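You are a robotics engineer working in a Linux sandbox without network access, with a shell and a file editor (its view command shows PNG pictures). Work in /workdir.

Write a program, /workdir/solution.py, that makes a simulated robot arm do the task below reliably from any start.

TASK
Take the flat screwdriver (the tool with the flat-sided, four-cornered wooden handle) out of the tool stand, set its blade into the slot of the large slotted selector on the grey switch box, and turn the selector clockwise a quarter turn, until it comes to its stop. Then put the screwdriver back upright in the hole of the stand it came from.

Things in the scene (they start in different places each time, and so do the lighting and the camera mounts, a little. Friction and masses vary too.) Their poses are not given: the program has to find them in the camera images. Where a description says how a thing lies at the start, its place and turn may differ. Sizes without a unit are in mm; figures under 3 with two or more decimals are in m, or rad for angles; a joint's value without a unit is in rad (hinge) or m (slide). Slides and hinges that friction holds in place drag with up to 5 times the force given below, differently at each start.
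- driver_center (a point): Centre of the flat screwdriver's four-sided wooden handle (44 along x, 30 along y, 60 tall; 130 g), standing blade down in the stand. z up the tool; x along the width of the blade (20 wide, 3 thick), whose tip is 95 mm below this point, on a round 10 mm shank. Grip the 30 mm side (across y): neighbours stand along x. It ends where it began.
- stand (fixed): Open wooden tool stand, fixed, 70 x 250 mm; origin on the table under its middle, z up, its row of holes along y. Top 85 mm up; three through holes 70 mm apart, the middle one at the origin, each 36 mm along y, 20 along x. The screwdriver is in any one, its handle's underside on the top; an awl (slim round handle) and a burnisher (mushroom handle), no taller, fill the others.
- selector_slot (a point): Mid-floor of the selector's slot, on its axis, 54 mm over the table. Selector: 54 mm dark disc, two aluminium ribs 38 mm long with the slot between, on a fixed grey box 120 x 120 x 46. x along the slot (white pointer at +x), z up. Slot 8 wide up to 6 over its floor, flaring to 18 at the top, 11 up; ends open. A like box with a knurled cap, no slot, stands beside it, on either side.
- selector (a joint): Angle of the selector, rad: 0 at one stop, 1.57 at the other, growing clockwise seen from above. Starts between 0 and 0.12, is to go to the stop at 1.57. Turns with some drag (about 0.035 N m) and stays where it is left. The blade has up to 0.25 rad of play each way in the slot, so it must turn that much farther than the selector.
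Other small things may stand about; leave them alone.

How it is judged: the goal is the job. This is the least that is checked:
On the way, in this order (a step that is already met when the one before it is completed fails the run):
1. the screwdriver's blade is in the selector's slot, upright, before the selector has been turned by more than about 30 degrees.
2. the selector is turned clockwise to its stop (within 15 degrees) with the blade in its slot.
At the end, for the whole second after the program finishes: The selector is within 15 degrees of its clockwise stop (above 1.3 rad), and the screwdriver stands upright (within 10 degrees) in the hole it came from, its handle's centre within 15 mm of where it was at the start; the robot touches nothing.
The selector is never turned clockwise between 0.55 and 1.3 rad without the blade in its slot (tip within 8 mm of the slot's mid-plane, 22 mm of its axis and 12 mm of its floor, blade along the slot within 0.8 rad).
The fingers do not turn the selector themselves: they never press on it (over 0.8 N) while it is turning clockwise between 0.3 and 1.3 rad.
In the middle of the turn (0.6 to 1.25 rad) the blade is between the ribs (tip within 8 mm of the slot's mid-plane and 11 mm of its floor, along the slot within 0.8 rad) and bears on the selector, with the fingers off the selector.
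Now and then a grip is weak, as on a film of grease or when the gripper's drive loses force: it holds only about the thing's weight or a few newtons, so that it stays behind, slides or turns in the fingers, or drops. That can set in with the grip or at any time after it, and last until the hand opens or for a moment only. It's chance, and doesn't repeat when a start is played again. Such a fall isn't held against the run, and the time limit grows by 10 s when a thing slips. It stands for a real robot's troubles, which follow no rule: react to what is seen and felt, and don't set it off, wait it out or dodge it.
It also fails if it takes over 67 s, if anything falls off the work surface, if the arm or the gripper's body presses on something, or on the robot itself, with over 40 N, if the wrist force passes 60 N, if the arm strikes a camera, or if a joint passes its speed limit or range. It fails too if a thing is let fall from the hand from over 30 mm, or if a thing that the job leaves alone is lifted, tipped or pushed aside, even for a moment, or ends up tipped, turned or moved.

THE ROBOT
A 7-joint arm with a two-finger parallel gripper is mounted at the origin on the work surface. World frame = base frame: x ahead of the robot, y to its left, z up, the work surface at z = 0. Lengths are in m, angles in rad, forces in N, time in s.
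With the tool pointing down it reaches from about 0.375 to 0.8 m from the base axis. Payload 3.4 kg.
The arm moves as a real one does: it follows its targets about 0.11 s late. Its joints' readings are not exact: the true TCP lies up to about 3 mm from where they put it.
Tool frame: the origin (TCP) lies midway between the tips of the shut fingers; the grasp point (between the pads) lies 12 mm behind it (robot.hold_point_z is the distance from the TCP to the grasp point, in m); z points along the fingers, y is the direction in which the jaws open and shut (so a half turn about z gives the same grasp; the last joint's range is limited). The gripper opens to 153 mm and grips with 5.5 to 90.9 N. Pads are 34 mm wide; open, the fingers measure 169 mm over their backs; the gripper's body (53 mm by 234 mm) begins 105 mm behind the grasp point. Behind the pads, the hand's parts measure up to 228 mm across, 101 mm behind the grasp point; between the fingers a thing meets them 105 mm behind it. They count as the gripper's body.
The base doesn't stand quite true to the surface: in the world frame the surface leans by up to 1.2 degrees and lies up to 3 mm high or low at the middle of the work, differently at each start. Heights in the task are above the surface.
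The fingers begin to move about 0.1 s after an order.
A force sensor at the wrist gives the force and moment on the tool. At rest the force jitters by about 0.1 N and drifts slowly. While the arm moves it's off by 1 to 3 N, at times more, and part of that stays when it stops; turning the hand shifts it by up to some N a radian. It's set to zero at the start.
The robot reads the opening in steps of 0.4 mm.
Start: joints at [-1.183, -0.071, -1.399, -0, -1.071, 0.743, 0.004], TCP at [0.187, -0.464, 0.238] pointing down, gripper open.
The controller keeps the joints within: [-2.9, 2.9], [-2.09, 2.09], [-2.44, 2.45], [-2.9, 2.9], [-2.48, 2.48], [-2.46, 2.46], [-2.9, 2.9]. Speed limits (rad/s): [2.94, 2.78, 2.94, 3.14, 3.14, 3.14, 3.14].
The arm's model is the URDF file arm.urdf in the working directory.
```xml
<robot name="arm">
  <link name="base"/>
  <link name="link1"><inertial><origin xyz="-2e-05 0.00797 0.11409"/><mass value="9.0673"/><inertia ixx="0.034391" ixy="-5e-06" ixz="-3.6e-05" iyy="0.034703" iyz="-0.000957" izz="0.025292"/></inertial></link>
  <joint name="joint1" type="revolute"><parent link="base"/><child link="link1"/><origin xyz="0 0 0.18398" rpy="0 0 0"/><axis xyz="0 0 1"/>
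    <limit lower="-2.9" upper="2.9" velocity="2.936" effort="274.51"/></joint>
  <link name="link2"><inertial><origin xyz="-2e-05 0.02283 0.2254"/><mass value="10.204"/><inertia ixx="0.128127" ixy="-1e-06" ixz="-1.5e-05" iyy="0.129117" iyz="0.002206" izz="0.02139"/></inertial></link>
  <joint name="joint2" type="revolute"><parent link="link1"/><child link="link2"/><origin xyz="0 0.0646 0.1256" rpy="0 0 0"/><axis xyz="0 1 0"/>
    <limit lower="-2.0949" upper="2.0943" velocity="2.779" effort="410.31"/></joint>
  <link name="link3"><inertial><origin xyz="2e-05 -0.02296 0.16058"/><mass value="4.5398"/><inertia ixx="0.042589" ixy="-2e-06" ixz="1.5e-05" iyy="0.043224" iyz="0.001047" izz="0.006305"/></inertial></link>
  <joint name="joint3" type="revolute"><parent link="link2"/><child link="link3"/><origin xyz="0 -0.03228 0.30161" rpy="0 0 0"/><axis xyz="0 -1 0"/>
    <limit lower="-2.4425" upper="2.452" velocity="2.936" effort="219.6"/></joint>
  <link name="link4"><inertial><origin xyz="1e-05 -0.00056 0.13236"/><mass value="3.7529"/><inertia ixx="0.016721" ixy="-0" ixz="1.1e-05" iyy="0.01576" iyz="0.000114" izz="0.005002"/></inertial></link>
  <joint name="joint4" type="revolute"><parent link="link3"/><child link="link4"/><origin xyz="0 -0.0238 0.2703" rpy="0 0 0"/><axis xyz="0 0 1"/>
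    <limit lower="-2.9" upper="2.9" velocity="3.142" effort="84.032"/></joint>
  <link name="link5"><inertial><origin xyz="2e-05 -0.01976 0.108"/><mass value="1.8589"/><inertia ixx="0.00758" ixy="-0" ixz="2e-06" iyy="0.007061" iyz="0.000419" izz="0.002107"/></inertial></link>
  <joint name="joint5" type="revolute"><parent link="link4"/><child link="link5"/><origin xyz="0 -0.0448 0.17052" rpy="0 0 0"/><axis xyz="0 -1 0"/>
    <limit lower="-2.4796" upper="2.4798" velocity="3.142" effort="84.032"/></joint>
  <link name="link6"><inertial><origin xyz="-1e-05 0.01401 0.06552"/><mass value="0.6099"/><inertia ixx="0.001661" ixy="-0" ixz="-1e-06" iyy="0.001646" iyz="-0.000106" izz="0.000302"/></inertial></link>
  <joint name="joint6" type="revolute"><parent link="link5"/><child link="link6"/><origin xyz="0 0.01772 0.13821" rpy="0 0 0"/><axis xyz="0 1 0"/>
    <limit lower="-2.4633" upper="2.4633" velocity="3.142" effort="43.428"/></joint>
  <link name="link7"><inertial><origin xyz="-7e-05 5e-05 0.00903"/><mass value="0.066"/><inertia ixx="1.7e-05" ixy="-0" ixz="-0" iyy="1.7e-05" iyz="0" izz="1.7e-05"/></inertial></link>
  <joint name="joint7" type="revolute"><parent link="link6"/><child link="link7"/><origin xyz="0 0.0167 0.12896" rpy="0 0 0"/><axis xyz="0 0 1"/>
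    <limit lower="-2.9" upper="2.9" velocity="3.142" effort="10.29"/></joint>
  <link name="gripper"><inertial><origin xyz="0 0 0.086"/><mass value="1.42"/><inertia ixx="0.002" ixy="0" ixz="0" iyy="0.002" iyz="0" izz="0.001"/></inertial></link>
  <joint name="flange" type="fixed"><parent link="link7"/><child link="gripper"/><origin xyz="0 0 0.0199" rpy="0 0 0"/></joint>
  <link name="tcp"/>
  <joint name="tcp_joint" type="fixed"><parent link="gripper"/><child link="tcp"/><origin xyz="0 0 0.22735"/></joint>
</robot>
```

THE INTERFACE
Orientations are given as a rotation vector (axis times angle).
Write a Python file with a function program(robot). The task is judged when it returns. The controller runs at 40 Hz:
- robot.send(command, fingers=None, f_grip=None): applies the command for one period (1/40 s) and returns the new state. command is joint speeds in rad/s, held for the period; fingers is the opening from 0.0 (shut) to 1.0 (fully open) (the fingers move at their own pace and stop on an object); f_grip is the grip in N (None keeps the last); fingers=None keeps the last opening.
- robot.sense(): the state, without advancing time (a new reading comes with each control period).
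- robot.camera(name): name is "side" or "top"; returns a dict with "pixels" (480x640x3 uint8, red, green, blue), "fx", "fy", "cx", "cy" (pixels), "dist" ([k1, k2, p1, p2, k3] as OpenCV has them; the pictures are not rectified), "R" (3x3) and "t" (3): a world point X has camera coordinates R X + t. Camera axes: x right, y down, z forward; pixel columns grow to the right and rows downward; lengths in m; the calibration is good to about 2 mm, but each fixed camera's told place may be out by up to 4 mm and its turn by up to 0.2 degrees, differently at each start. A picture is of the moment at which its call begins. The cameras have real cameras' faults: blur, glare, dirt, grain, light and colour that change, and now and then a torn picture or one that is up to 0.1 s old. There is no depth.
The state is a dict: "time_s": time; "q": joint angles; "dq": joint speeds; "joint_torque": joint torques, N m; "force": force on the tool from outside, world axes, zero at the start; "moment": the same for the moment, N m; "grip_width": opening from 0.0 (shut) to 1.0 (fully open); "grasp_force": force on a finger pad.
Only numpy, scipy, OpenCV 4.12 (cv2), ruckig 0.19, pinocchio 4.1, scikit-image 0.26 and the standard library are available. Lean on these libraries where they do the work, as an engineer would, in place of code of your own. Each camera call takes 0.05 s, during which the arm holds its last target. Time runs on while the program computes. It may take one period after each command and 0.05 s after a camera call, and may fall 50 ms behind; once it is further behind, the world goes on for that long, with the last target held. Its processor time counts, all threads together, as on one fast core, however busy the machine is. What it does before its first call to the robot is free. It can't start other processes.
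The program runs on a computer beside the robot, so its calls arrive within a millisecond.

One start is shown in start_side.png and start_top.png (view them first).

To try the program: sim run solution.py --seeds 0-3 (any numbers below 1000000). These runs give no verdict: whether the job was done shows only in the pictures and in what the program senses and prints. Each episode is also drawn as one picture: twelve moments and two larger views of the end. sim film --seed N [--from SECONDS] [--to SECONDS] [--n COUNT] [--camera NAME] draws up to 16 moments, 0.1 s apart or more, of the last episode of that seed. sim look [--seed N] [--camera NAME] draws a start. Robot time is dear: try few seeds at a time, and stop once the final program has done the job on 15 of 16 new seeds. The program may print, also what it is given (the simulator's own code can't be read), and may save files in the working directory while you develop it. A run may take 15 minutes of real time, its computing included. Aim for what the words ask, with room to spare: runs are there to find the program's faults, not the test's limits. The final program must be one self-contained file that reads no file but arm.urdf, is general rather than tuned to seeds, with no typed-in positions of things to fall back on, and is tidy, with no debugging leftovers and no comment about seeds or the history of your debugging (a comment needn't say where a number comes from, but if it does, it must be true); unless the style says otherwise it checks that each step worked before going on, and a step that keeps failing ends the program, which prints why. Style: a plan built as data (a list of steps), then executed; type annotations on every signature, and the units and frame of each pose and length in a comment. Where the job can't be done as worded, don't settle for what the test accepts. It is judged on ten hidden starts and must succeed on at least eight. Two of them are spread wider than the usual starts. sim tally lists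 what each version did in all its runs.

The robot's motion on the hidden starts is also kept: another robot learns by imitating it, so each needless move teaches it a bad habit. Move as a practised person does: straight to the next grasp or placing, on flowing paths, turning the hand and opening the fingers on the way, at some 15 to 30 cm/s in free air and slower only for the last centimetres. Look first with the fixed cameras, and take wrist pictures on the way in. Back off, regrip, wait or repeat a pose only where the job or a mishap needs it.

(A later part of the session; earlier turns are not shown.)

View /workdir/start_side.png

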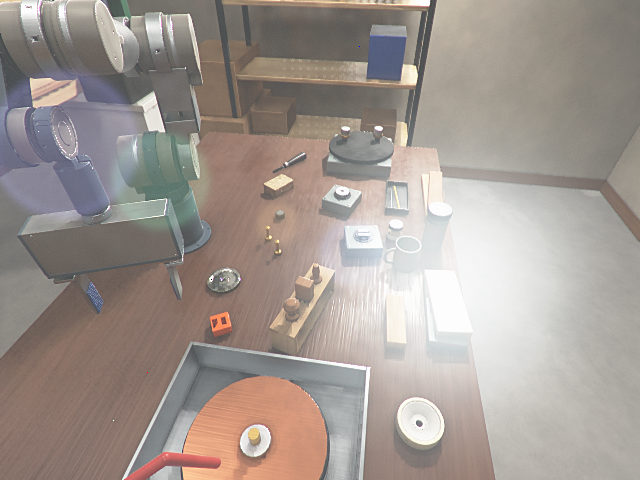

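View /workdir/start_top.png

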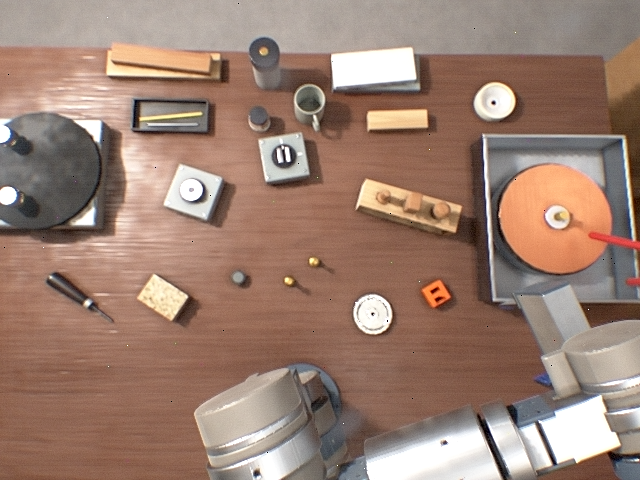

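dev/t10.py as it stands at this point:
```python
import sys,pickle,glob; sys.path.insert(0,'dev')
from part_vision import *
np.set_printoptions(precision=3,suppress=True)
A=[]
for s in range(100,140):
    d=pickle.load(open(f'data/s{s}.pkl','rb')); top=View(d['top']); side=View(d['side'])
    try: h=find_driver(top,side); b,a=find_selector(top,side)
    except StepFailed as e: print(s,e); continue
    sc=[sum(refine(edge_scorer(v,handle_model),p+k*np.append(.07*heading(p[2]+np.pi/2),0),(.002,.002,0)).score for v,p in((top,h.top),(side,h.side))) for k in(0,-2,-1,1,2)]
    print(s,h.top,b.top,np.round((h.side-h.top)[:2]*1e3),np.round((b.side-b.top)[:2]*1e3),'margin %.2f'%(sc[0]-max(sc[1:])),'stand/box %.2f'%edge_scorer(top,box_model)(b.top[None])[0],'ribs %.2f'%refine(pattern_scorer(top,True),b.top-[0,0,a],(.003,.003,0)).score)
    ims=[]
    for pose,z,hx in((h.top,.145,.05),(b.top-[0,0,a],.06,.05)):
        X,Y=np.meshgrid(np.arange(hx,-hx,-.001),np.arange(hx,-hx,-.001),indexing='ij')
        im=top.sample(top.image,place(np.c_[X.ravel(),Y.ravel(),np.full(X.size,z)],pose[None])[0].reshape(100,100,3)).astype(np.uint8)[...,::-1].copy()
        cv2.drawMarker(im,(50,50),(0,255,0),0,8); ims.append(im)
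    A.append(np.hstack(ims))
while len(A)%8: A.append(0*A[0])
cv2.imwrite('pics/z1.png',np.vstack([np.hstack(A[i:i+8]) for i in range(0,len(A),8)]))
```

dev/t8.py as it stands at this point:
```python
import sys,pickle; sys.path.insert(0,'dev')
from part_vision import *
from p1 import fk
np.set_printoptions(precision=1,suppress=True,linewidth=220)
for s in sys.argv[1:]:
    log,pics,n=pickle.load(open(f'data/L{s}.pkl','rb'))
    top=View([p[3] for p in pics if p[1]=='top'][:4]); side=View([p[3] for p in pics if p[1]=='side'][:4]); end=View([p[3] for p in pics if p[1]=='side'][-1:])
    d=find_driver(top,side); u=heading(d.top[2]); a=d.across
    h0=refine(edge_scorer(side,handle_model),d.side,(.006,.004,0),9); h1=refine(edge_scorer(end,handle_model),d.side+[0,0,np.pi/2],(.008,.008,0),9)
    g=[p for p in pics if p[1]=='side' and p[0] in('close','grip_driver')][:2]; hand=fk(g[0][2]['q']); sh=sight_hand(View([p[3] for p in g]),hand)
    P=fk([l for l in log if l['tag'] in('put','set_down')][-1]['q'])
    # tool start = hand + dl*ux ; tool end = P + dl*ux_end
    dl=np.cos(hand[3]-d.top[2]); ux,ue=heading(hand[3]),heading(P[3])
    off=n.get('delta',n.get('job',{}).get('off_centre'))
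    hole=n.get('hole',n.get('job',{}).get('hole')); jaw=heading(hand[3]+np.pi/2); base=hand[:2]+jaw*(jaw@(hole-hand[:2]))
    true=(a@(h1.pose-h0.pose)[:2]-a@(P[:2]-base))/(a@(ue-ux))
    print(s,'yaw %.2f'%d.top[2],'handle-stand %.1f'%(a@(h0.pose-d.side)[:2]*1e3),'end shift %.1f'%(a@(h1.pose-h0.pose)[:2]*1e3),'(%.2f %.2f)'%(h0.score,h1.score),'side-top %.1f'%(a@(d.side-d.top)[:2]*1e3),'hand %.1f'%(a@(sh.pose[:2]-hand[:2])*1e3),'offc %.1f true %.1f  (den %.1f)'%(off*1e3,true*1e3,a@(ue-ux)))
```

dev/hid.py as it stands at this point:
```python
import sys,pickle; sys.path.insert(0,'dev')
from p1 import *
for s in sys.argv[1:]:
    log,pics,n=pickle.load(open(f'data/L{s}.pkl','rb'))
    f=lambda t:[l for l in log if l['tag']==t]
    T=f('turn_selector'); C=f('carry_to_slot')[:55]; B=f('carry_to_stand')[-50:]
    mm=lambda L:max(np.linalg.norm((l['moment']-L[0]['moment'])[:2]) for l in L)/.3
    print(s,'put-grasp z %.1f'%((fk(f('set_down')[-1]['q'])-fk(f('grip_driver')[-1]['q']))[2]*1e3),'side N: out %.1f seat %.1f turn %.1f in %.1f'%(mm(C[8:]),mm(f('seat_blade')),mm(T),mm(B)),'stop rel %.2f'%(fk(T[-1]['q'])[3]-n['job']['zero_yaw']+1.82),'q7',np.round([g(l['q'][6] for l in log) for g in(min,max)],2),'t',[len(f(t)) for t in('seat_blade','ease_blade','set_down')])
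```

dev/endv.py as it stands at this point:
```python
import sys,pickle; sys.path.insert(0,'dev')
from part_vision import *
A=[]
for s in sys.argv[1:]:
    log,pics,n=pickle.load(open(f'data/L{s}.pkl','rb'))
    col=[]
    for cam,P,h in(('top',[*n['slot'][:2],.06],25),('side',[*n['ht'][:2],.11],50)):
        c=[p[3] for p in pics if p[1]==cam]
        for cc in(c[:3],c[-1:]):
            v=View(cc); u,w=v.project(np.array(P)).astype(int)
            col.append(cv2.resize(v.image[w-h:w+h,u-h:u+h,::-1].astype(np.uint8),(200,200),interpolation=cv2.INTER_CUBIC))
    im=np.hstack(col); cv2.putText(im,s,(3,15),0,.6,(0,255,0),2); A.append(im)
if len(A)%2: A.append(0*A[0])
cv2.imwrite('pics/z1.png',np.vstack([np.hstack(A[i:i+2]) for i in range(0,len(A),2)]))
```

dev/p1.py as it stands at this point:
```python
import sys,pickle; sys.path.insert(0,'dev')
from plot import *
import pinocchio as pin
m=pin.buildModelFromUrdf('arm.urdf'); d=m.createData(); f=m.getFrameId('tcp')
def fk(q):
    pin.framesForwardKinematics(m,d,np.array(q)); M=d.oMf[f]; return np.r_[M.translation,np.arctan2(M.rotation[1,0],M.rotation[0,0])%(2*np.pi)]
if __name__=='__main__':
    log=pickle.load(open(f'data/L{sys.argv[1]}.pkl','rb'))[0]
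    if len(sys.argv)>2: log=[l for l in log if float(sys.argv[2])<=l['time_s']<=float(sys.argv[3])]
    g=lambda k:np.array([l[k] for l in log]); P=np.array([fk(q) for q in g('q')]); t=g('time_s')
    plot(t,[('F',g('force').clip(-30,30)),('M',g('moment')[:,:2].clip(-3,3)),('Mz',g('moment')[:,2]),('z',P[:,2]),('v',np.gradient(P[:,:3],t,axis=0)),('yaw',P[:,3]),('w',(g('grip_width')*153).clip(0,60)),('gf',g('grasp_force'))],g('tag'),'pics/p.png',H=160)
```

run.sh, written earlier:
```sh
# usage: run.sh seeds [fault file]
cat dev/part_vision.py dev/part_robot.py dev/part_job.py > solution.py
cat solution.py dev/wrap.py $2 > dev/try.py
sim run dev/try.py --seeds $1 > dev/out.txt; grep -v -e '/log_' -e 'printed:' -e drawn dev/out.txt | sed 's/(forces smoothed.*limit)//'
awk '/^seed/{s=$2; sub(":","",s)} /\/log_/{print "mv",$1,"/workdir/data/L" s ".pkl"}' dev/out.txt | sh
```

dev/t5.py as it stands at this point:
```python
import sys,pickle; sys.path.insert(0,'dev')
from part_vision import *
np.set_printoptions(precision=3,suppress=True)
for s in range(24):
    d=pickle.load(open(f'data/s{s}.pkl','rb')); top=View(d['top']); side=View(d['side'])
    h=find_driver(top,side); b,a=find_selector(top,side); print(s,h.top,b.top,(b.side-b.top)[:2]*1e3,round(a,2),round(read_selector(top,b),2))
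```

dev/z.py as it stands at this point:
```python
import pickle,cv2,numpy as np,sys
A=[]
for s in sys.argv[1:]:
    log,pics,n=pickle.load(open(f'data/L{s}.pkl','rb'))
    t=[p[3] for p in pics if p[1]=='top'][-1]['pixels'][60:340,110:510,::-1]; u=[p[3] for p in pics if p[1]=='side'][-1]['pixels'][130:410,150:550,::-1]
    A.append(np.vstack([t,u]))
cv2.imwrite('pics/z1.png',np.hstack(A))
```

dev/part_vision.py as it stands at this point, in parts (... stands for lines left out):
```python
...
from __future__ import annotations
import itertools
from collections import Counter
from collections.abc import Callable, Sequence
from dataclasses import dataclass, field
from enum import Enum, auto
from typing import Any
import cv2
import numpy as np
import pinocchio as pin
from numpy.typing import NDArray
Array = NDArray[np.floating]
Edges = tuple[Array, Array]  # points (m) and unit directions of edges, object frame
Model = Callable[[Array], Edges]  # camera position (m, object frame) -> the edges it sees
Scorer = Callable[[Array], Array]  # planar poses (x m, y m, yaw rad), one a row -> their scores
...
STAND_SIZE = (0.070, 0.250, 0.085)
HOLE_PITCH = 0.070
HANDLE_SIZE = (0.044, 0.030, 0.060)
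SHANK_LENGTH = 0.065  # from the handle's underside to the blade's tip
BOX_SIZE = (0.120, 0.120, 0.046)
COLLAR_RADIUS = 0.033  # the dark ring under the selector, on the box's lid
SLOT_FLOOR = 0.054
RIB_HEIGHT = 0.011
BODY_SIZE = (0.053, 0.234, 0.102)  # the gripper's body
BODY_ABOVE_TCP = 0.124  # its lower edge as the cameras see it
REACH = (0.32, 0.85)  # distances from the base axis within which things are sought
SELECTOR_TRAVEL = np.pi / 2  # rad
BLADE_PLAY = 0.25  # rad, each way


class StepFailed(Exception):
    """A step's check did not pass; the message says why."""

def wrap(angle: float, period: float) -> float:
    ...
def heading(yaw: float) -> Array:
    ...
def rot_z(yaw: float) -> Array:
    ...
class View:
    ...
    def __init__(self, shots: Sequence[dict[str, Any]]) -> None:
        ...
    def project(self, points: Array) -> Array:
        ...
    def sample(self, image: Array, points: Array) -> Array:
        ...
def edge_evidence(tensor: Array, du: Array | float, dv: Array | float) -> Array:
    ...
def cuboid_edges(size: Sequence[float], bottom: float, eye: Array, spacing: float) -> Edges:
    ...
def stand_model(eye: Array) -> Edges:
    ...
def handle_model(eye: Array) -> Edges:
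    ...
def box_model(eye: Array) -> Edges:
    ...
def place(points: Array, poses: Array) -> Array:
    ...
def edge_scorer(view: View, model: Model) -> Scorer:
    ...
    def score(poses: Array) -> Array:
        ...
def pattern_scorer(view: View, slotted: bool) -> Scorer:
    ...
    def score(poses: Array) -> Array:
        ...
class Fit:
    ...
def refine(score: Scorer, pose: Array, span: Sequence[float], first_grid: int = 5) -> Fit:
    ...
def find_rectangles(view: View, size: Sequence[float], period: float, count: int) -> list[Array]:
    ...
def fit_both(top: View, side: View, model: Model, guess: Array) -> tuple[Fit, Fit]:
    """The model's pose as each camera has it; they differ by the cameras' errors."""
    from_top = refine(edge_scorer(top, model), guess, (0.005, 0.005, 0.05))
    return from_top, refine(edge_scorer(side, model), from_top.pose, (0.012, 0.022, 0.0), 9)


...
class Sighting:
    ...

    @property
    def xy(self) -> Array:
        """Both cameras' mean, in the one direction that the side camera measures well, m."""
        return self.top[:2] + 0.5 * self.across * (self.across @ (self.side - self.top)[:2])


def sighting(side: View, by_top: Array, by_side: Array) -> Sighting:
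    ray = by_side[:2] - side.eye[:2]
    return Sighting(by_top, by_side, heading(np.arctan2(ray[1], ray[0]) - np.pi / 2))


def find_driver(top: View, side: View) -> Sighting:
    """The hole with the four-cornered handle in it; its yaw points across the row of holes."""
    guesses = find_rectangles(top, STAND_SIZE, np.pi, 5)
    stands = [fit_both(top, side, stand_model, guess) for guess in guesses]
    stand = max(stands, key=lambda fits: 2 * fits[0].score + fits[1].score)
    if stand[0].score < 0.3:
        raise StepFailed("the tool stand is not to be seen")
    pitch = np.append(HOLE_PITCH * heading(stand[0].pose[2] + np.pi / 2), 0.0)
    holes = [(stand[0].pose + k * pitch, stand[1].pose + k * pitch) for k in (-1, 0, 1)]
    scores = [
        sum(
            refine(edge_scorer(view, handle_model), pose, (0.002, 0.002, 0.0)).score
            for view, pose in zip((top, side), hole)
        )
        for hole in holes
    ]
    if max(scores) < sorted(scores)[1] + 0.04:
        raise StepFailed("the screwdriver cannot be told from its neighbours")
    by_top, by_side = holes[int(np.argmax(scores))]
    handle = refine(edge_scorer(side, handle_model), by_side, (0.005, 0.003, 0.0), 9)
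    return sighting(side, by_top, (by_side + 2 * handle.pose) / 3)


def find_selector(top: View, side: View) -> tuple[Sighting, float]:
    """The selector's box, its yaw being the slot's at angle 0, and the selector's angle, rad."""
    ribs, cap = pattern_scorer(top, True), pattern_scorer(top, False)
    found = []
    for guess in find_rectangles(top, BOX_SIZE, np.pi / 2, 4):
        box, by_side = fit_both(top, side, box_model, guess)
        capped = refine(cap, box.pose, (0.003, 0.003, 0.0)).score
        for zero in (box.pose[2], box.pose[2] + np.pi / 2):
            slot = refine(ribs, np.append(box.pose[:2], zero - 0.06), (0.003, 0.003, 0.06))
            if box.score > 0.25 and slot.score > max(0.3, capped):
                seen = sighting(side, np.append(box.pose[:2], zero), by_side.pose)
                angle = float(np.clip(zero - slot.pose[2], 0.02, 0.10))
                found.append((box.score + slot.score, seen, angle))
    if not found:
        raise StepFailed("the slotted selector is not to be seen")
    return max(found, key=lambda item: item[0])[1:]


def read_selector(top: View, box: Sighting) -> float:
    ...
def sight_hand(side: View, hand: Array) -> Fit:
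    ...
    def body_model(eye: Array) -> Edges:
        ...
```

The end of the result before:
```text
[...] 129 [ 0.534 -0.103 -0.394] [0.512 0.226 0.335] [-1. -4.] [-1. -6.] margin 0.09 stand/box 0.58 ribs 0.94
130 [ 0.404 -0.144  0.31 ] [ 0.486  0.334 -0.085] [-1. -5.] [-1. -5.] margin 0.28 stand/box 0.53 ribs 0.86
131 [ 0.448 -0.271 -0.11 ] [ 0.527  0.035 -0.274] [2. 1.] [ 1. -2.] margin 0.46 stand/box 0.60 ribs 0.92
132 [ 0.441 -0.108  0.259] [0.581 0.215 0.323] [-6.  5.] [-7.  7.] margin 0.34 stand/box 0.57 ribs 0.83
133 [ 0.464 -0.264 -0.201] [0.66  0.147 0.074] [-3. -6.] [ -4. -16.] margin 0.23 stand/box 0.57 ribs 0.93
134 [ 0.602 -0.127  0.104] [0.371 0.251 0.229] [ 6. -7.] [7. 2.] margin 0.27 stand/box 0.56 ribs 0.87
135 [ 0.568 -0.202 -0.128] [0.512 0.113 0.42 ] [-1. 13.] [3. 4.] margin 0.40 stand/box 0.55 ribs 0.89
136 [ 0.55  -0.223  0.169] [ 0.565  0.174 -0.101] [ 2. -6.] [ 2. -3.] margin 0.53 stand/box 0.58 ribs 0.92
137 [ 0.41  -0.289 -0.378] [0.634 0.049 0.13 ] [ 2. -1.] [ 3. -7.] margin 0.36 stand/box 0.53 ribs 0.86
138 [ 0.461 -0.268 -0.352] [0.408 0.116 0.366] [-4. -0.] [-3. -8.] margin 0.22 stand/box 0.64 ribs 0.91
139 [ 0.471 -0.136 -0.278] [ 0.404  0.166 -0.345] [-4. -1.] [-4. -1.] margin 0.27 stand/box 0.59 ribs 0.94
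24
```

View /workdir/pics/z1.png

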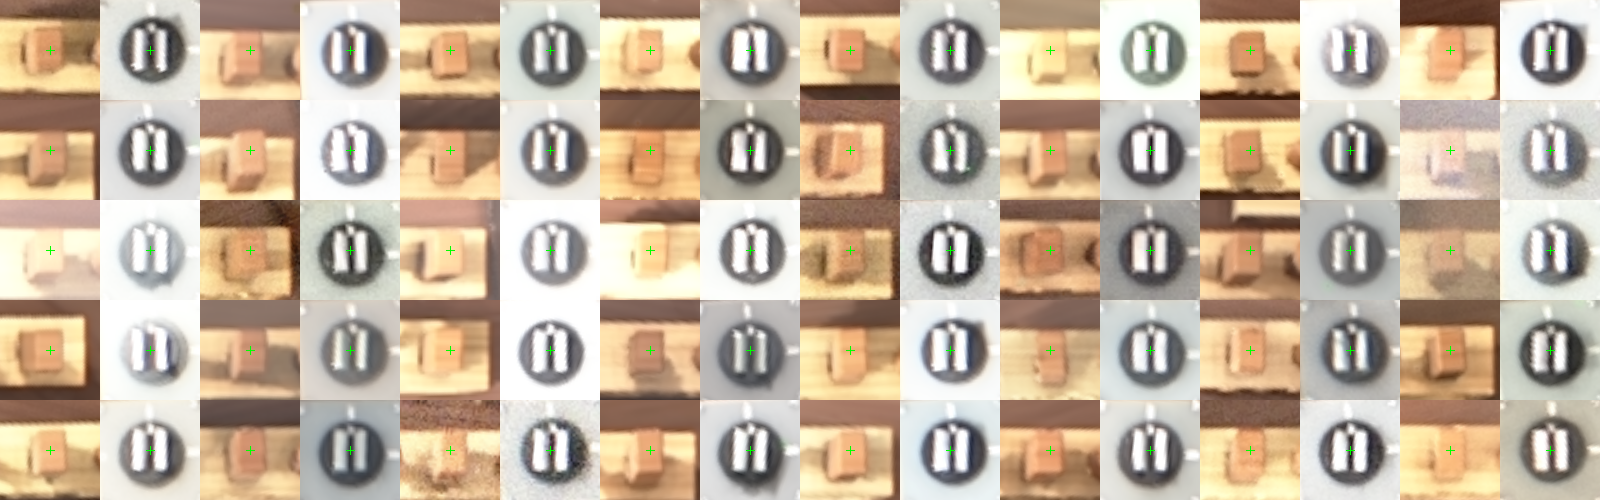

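```bash
cd /workdir; cat > dev/t11.py <<'E'
import sys,pickle,glob; sys.path.insert(0,'dev')
from part_vision import *
np.set_printoptions(precision=0,suppress=True,linewidth=200)
A=[]
for s in(113,129,109,101,102,110):
    d=pickle.load(open(f'data/s{s}.pkl','rb')); top=View(d['top']); side=View(d['side'])
    t,f=max((fit_both(top,side,stand_model,g) for g in find_rectangles(top,STAND_SIZE,np.pi,5)),key=lambda f:2*f[0].score+f[1].score)
    r=np.append(heading(f.pose[2]+np.pi/2),0)
    print(s,(f.pose-t.pose)*1e3,edge_scorer(side,stand_model)(f.pose+np.outer(np.arange(-20,21,2.5)*1e-3,r))*100)
    for v,p in((top,t.pose),(side,f.pose)): print('   ',np.array([[refine(edge_scorer(v,handle_model),p+k*.07*r,(.002,y,0),7).score*100 for k in(-1,0,1)] for y in(.002,.008)]).ravel())
    K=5;u,w=side.project(np.append(f.pose[:2],.06)).astype(int)
    im=cv2.resize(side.image[w-65:w+65,u-50:u+50,::-1].astype(np.uint8),None,fx=K,fy=K,interpolation=cv2.INTER_CUBIC)
    p,_=stand_model(rot_z(-f.pose[2])@(side.eye-[*f.pose[:2],0]))
    for x in (side.project(place(p,f.pose[None]))[0]-[u-50,w-65]+.5)*K: cv2.circle(im,tuple(x.astype(int)),1,(0,255,0),-1)
    A.append(im)
cv2.imwrite('pics/z1.png',np.vstack([np.hstack(A[i:i+3]) for i in(0,3)]))
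E
python dev/t11.py
```

View /workdir/pics/z1.png

```text
113 [-6. 17.  0.] [33. 33. 32. 32. 35. 34. 34. 36. 37. 35. 34. 32. 30. 30. 30. 29. 30.]
    [15. 19.  4. 16. 20.  4.]
    [16. 21.  8. 16. 24. 14.]
129 [-1. -1.  0.] [32. 32. 33. 32. 32. 34. 36. 39. 41. 39. 37. 34. 32. 32. 31. 28. 26.]
    [ 7.  8. 18.  8.  8. 19.]
    [ 4.  5. 26.  7.  6. 26.]
109 [-4. 18.  0.] [29. 30. 32. 33. 33. 35. 36. 39. 41. 40. 38. 34. 33. 32. 32. 30. 29.]
    [24.  6.  2. 24.  6.  2.]
    [33. 15.  8. 33. 15. 12.]
101 [-4. 15.  0.] [33. 34. 36. 36. 35. 34. 37. 41. 42. 42. 42. 42. 42. 40. 39. 38. 39.]
    [ 8. 10. 20. 15. 17. 21.]
    [ 5. 25. 31.  6. 28. 48.]
102 [ -2. -15.   0.] [31. 31. 31. 32. 33. 33. 36. 37. 38. 37. 35. 32. 32. 31. 31. 29. 28.]
    [21. 21. 13. 21. 25. 14.]
    [26. 47.  9. 29. 47. 15.]
110 [9. 0. 0.] [17. 19. 19. 21. 23. 24. 28. 33. 35. 31. 26. 23. 19. 18. 17. 15. 15.]
    [13. 16.  6. 13. 16.  7.]
    [ 4. 31.  7.  7. 31.  8.]
```

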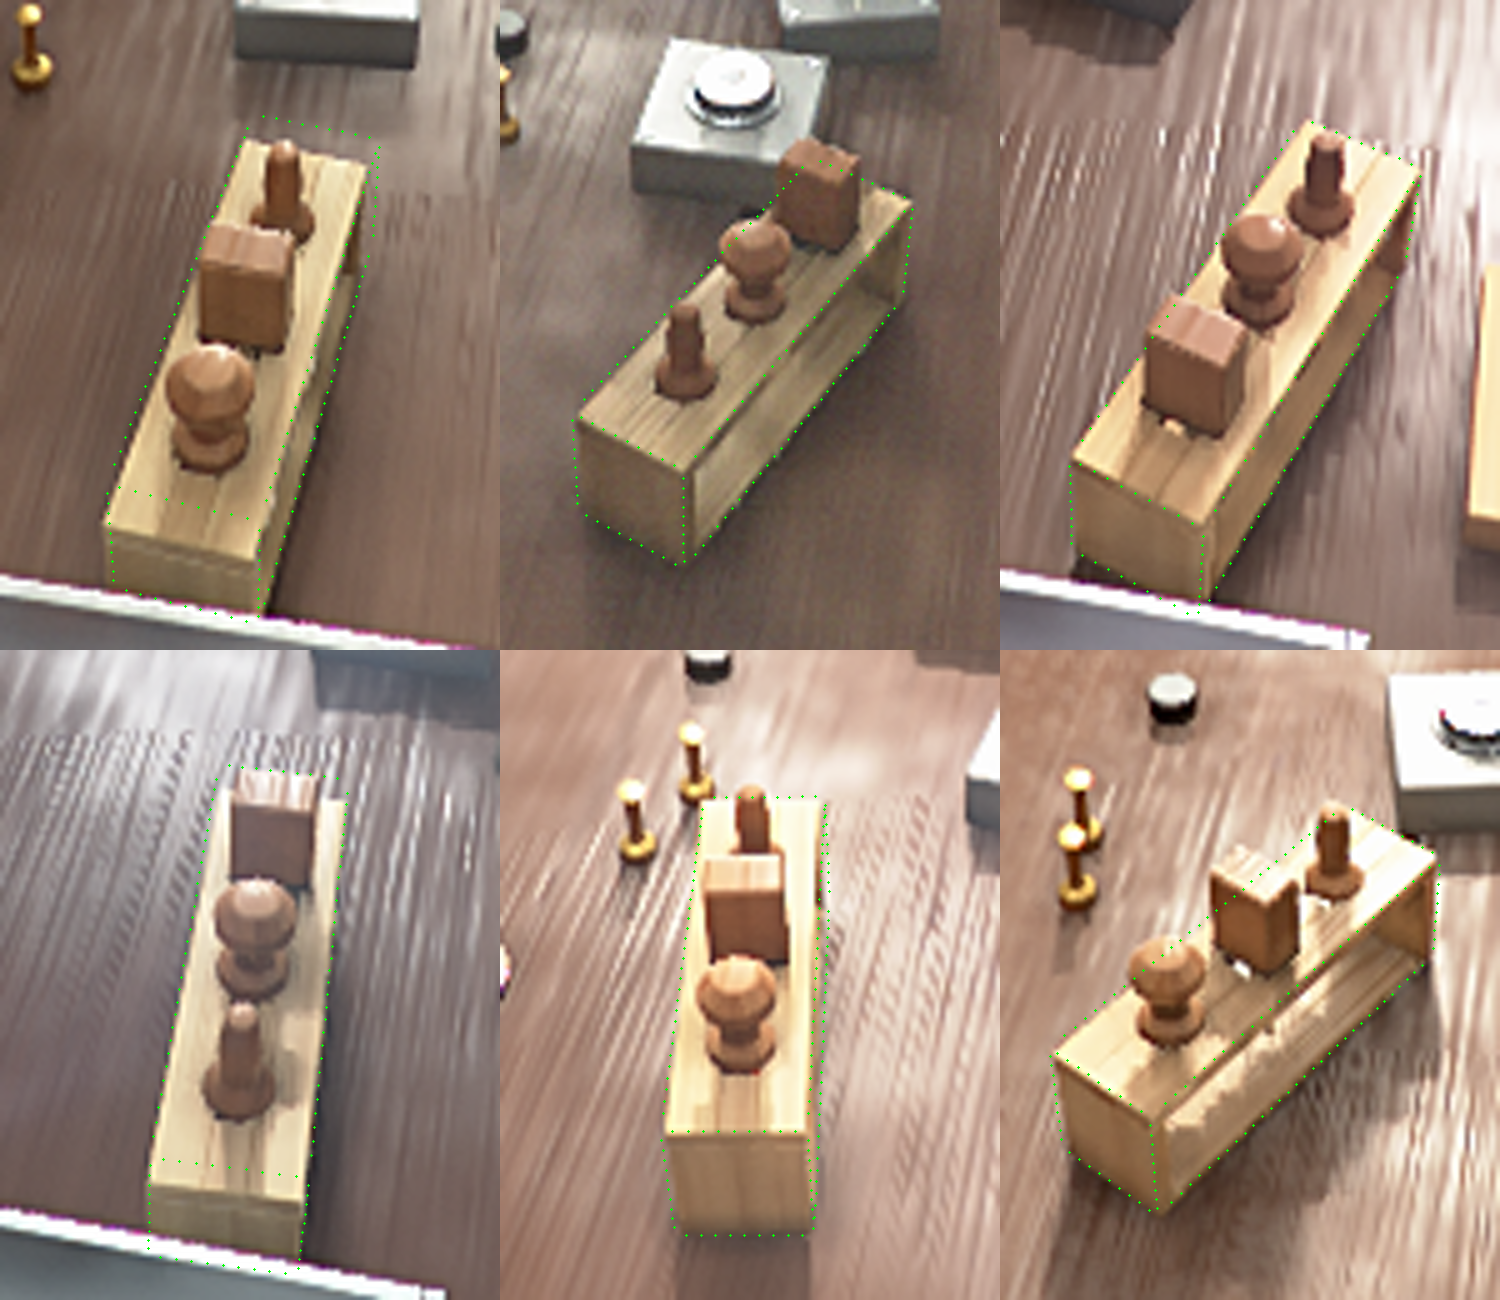

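```bash
cd /workdir; python - <<'E'
s=open('dev/part_vision.py').read()
a=s.index("def find_driver"); b=s.index("def find_selector")
s=s[:a]+'''def fit_driver(top: View, side: View, stand: Array, along: float) -> tuple[float, Sighting]:
    """How well both cameras bear out the handle standing along (m) the row from the middle of
    the stand (a planar pose, by the top camera), and where they have it."""
    to_hole = np.append(along * heading(stand[2] + np.pi / 2), 0.0)
    stand_score, handle_score = edge_scorer(side, stand_model), edge_scorer(side, handle_model)

    def joint_score(poses: Array) -> Array:
        return stand_score(poses - to_hole) + 2 * handle_score(poses)

    by_top = refine(edge_scorer(top, handle_model), stand + to_hole, (0.002, 0.002, 0.0))
    by_side = refine(joint_score, stand + to_hole, CAMERAS_DIFFER, 11)
    return by_top.score + by_side.score / 2, sighting(side, stand + to_hole, by_side.pose)


def find_driver(top: View, side: View) -> Sighting:
    """The hole with the four-cornered handle in it; its yaw points across the row of holes."""
    guesses = find_rectangles(top, STAND_SIZE, np.pi, 5)
    stands = [fit_both(top, side, stand_model, guess) for guess in guesses]
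    stand, _ = max(stands, key=lambda fits: 2 * fits[0].score + fits[1].score)
    if stand.score < 0.3:
        raise StepFailed("the tool stand is not to be seen")
    holes = [fit_driver(top, side, stand.pose, k * HOLE_PITCH) for k in (-1, 0, 1)]
    _, (second_score, _), (best_score, driver) = sorted(holes, key=lambda hole: hole[0])
    if best_score < second_score + 0.04:
        raise StepFailed("the screwdriver cannot be told from its neighbours")
    return driver


'''+s[b:]
s=s.replace("from_top.pose, (0.012, 0.022, 0.0), 9)","from_top.pose, CAMERAS_DIFFER, 9)")
s=s.replace("SELECTOR_TRAVEL =","CAMERAS_DIFFER = (0.012, 0.020, 0.0)  # by how much in x, y and yaw, at most\nSELECTOR_TRAVEL =")
open('dev/part_vision.py','w').write(s)
E
cat > dev/t12.py <<'E'
import sys,pickle,glob; sys.path.insert(0,'dev')
from part_vision import *
np.set_printoptions(precision=2,suppress=True,linewidth=200)
R=[]
for s in [*range(24),*range(100,140)]:
    d=pickle.load(open(f'data/s{s}.pkl','rb')); top=View(d['top']); side=View(d['side'])
    t,f=max((fit_both(top,side,stand_model,g) for g in find_rectangles(top,STAND_SIZE,np.pi,5)),key=lambda f:2*f[0].score+f[1].score)
    H=sorted((fit_driver(top,side,t.pose,k*.07) for k in(-1,0,1)),key=lambda h:-h[0]); h=H[0][1]
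    R.append((H[0][0]-H[1][0],s,*h.top[:2],*(h.side-h.top)[:2]*1e3))
R=np.array(sorted(R)); print(R[:12]); print(R[:,4:].std(0),np.abs(R[:,4:]).max(0)); print(R[np.isin(R[:,1],[101,113,109,129])])
E
python dev/t12.py;python dev/t10.py >/dev/null; python dev/t8.py 0 1 4 5 6 7 8 9 10 11 16 17 18 19 24 25 26 27 29 30 31 | cut -d' ' -f1-5
```

View /workdir/pics/z1.png

```text
[[  0.19 102.     0.44  -0.19  -1.23 -17.95]
 [  0.22  18.     0.51  -0.1   -1.54   8.  ]
 [  0.24 105.     0.58  -0.13  -7.72  -8.58]
 [  0.25  10.     0.62  -0.07  -1.62   3.48]
 [  0.26  17.     0.35  -0.31   4.8  -10.46]
 [  0.26  14.     0.58  -0.29  -1.31  -0.86]
 [  0.27 130.     0.4   -0.14  -0.66  -4.96]
 [  0.28 117.     0.37  -0.36   4.02  -9.09]
 [  0.28  21.     0.62  -0.24  -7.2   -3.48]
 [  0.29 107.     0.44  -0.25  -2.98   6.52]
 [  0.29  20.     0.44  -0.07  -0.66   0.  ]
 [  0.3  126.     0.38  -0.28  -2.92   8.86]]
[3.96 6.57] [ 8.12 19.42]
[[  0.3  101.     0.57  -0.23  -2.75   1.44]
 [  0.31 113.     0.54  -0.29  -5.76  -4.  ]
 [  0.32 129.     0.53  -0.1   -0.92  -3.14]
 [  0.39 109.     0.59  -0.36  -4.25  19.42]]
0 yaw 0.41 handle-stand -0.7
1 yaw 0.07 handle-stand -0.8
4 yaw -0.18 handle-stand 1.0
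5 yaw 0.07 handle-stand 0.0
6 yaw -0.49 handle-stand 0.1
7 yaw 0.09 handle-stand 0.2
8 yaw -0.55 handle-stand -0.0
9 yaw -0.19 handle-stand 0.8
10 yaw 0.15 handle-stand -0.1
11 yaw -0.14 handle-stand 0.5
16 yaw -0.22 handle-stand 0.0
17 yaw -0.90 handle-stand -0.3
18 yaw 0.88 handle-stand -1.1
19 yaw 0.27 handle-stand 0.2
24 yaw 0.30 handle-stand -0.3
25 yaw 0.13 handle-stand -0.1
26 yaw 0.16 handle-stand 0.2
27 yaw 0.18 handle-stand -0.3
29 yaw -0.00 handle-stand 1.6
30 yaw 0.26 handle-stand -1.0
31 yaw 0.25 handle-stand -0.9
```

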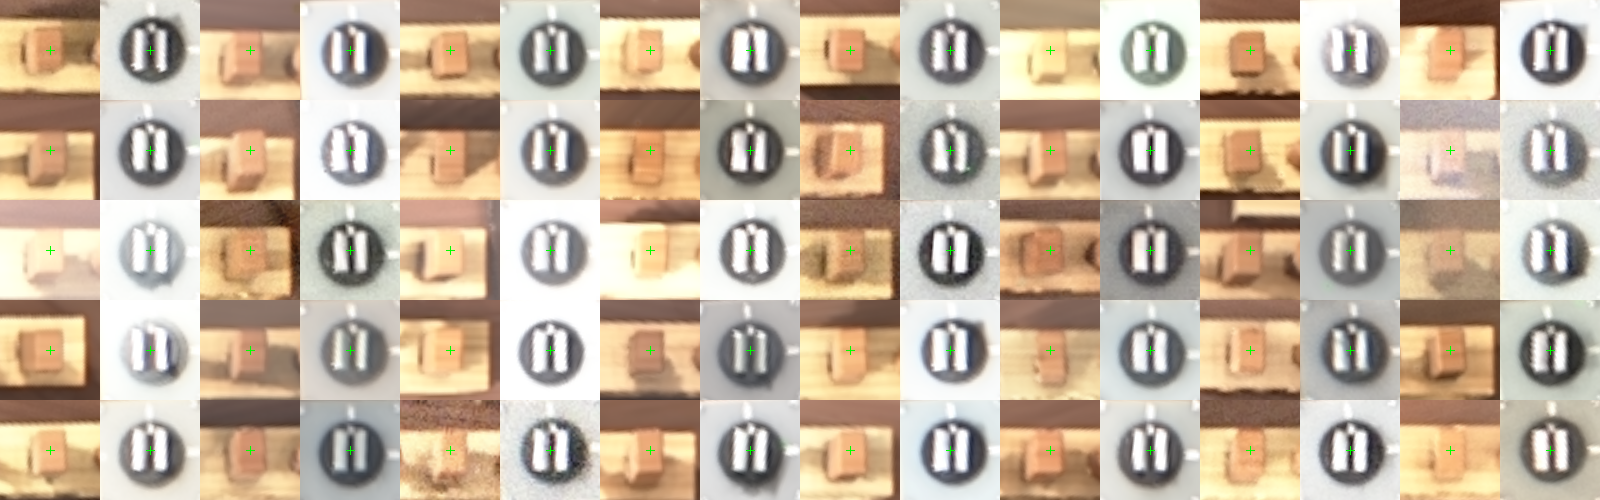

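```bash
cd /workdir; python - <<'E'
s=open('dev/part_vision.py').read()
a=s.index('        """Both cameras\' mean'); b=s.index("def sighting")
s=s[:a]+'''        """Best guess, m: the side camera counts for half across its line of sight, less along."""
        gap = (self.side - self.top)[:2]
        return self.top[:2] + 0.2 * gap + 0.3 * self.across * (self.across @ gap)


'''+s[b:]
s=s.replace("(0.012, 0.020, 0.0)","(0.012, 0.024, 0.0)").replace("CAMERAS_DIFFER, 11)","CAMERAS_DIFFER, 13)")
open('dev/part_vision.py','w').write(s)
E
python dev/t12.py | head -3; sh dev/run.sh 101,102,109,111,124; python dev/hid.py 101 102 109 111 124; sh dev/run.sh 30 dev/f2.py; sh dev/run.sh 29 dev/f3.py; sh dev/run.sh 27 dev/f1.py; python dev/endv.py 101 102 109 111 124 30 29 27; python dev/p1.py 124
```

View /workdir/pics/z1.png

View /workdir/pics/p.png

```text
[[  0.19 102.     0.44  -0.19  -1.23 -17.88]
 [  0.22  18.     0.51  -0.1   -1.57   8.  ]
 [  0.24 105.     0.58  -0.13  -7.71  -8.58]
seed 101: ran (21.24 s, 0.29 s of it while the program computed)
  peaks : {'wrist_N': 19.77, 'joint_speed': 0.66}
    done: the selector is at its stop and the screwdriver is back in its hole
    corr [0.082 2.16 ] offc 0.1 floor 48.3 gf [20]
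seed 102: ran (17.57 s, 0.29 s of it while the program computed)
  peaks : {'wrist_N': 16.8, 'joint_speed': 0.66}
    done: the selector is at its stop and the screwdriver is back in its hole
    corr [-1.561 -2.464] offc 2.6 floor 57.3 gf [20]
seed 109: ran (20.44 s, 0.29 s of it while the program computed)
  peaks : {'wrist_N': 22.91, 'joint_speed': 0.66}
    done: the selector is at its stop and the screwdriver is back in its hole
    corr [0.01  5.847] offc 2.2 floor 43.4 gf [20]
seed 111: ran (18.35 s, 0.33 s of it while the program computed)
  peaks : {'wrist_N': 23.66, 'joint_speed': 0.66}
    done: the selector is at its stop and the screwdriver is back in its hole
    corr [1.352 2.087] offc 1.8 floor 51.7 gf [20]
seed 124: ran (20.02 s, 0.29 s of it while the program computed)
  peaks : {'wrist_N': 18.61, 'joint_speed': 0.66}
    done: the selector is at its stop and the screwdriver is back in its hole
    corr [-2.53   2.504] offc -0.5 floor 61.6 gf [20]
5 run
101 put-grasp z 0.4 side N: out 0.2 seat 4.6 turn 8.5 in 0.1 stop rel -0.10 q7 [-0.49  2.56] t [68, 17, 18]
102 put-grasp z -0.0 side N: out 0.2 seat 1.2 turn 4.8 in 0.1 stop rel -0.10 q7 [-0.65  2.2 ] t [25, 20, 20]
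109 put-grasp z 0.1 side N: out 0.5 seat 4.1 turn 8.4 in 0.2 stop rel -0.13 q7 [-1.75  2.44] t [67, 9, 19]
111 put-grasp z -0.0 side N: out 0.2 seat 6.2 turn 5.1 in 0.1 stop rel -0.11 q7 [-1.25  2.08] t [50, 16, 17]
124 put-grasp z 0.4 side N: out 0.3 seat 3.1 turn 4.8 in 0.1 stop rel -0.06 q7 [0.   2.44] t [30, 9, 19]
seed 30: ran (17.6 s, 0.28 s of it while the program computed)
  peaks : {'wrist_N': 40.87, 'joint_speed': 0.66}
    the grip is weak or has shifted: gripping again
    done: the selector is at its stop and the screwdriver is back in its hole
    corr [1.34  1.595] offc -1.3 floor 53.7 gf [ 0 20 25]
1 run
seed 29: ran (22.18 s, 0.28 s of it while the program computed)
  peaks : {'wrist_N': 29.86, 'joint_speed': 0.66}
    the grip is weak or has shifted: gripping again
    12.0 s: could not turn the selector to its stop: the grip gave way in the turn
    the grip is weak or has shifted: gripping again
    done: the selector is at its stop and the screwdriver is back in its hole
    corr [ 0.524 -0.206] offc 0.2 floor 54.2 gf [ 0  5 20]
1 run
seed 27: ran (23.73 s, 0.28 s of it while the program computed)
  peaks : {'wrist_N': 10.74, 'joint_speed': 0.66}
    5.7 s: could not carry it to the slot: the screwdriver slipped out of the fingers
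    done: the selector is at its stop and the screwdriver is back in its hole
    corr [-1.601  3.354] offc 1.2 floor 62.4 gf [ 0 20]
1 run
```

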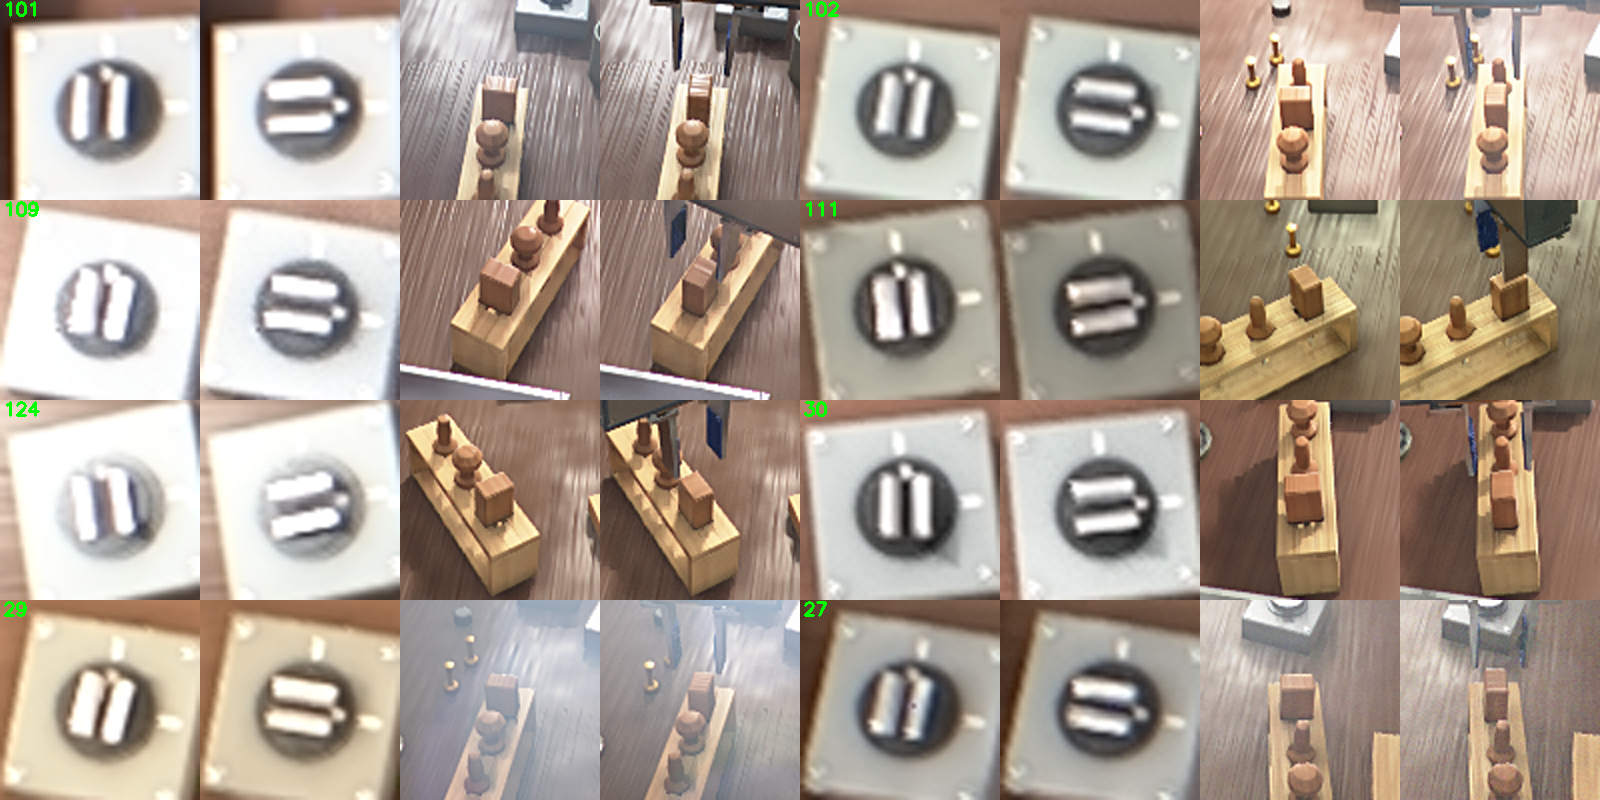

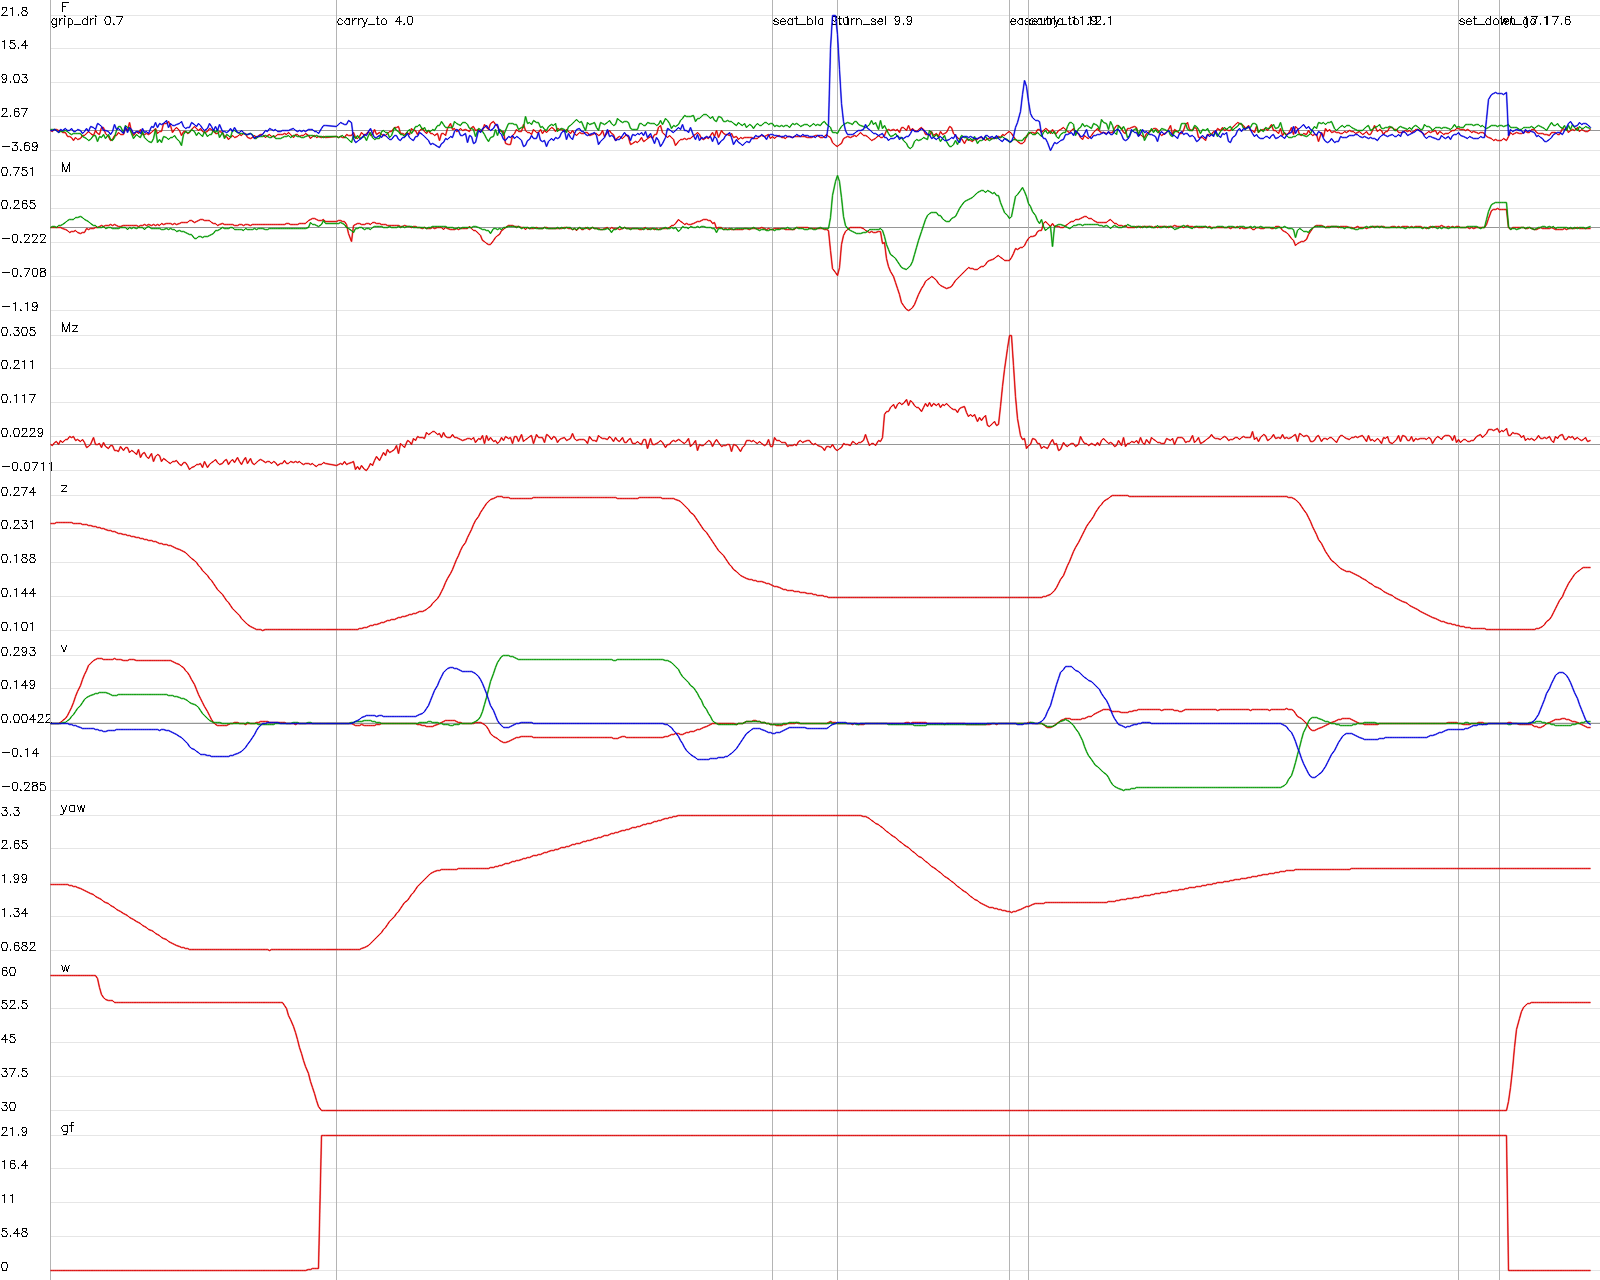

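```bash
cd /workdir; cat > dev/aim.py <<'E'
import sys,pickle; sys.path.insert(0,'dev')
from part_vision import *
from p1 import fk
np.set_printoptions(precision=1,suppress=True,linewidth=200)
D=[]
for s in sys.argv[1:]:
    log,pics,n=pickle.load(open(f'data/L{s}.pkl','rb'))
    top=View([p[3] for p in pics if p[1]=='top'][:4]); side=View([p[3] for p in pics if p[1]=='side'][:4])
    d=find_driver(top,side); b,_=find_selector(top,side)
    off=n.get('delta',n.get('job',{}).get('off_centre')); hole=n.get('hole',n.get('job',{}).get('hole'))
    T=[l for l in log if l['tag'] in('turn','turn_selector')]; P=np.array([fk(l['q']) for l in T]); P[:,3]=np.unwrap(P[:,3]); M=np.array([l['moment'] for l in T])
    m=P[:,3]<P[0,3]-.35; P=P[m]; M=M[m]-M[6]
    N=heading(P[:,3]+.25+np.pi/2).T; tip=P[:,:2]+off*heading(P[:,3]).T+np.c_[-M[:,1],M[:,0]]/.31/2000
    ax=np.linalg.lstsq(N,(N*tip).sum(1),rcond=None)[0]; D.append((s,d,b,hole,ax))
def xy(s,w): g=(s.side-s.top)[:2]; return s.top[:2]+w*g+(.5-w)*s.across*(s.across@g)
for w in(0,.2,.3,.4,.5):
    e=np.array([h-xy(d,w) for s,d,b,h,ax in D])*1e3; print('hole w',w,e.mean(0),e.std(0),np.abs(e).max(0))
for w in(0,.2,.3,.4):
  for k in(.5,.8,1):
    e=np.array([[heading(b.top[2]+a)@(ax-xy(b,w)-k*(h-xy(d,w))) for a in(0,np.pi/2)] for s,d,b,h,ax in D])*1e3; print('slot along/across',w,k,e.mean(0),e.std(0),np.abs(e).max(0))
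E
python dev/aim.py 0 1 4 5 6 7 8 9 10 11 16 17 18 24 26 27 28 30 31 101 102 109 111 124
```

```text
hole w 0 [0.8 1.3] [1.5 3.4] [4.  9.7]
hole w 0.2 [0.8 1.3] [1.5 2.1] [3.9 5.8]
hole w 0.3 [0.7 1.3] [1.5 1.6] [3.8 4.8]
hole w 0.4 [0.7 1.3] [1.5 1.4] [3.7 4.2]
hole w 0.5 [0.7 1.3] [1.6 1.7] [3.7 4.3]
slot along/across 0 0.5 [-0.6  0. ] [2.  2.6] [5.1 4.9]
slot along/across 0 0.8 [-0.7 -0.4] [1.9 2.3] [6.1 5.3]
slot along/across 0 1 [-0.9 -0.7] [1.9 2.4] [6.7 5.5]
slot along/across 0.2 0.5 [-0.5  0.2] [1.9 3.1] [4.4 5.8]
slot along/across 0.2 0.8 [-0.7 -0.2] [1.9 3. ] [5.3 5.7]
slot along/across 0.2 1 [-0.8 -0.5] [1.9 3.1] [5.9 6.2]
slot along/across 0.3 0.5 [-0.4  0.3] [1.9 3.5] [4.4 7.3]
slot along/across 0.3 0.8 [-0.6 -0.1] [1.9 3.5] [4.9 7. ]
slot along/across 0.3 1 [-0.8 -0.3] [1.9 3.6] [5.4 7.6]
slot along/across 0.4 0.5 [-0.4  0.5] [1.9 3.9] [4.5 8.8]
slot along/across 0.4 0.8 [-0.6  0. ] [1.9 4. ] [4.5 8.3]
slot along/across 0.4 1 [-0.7 -0.2] [1.9 4.1] [5. 9.]
```

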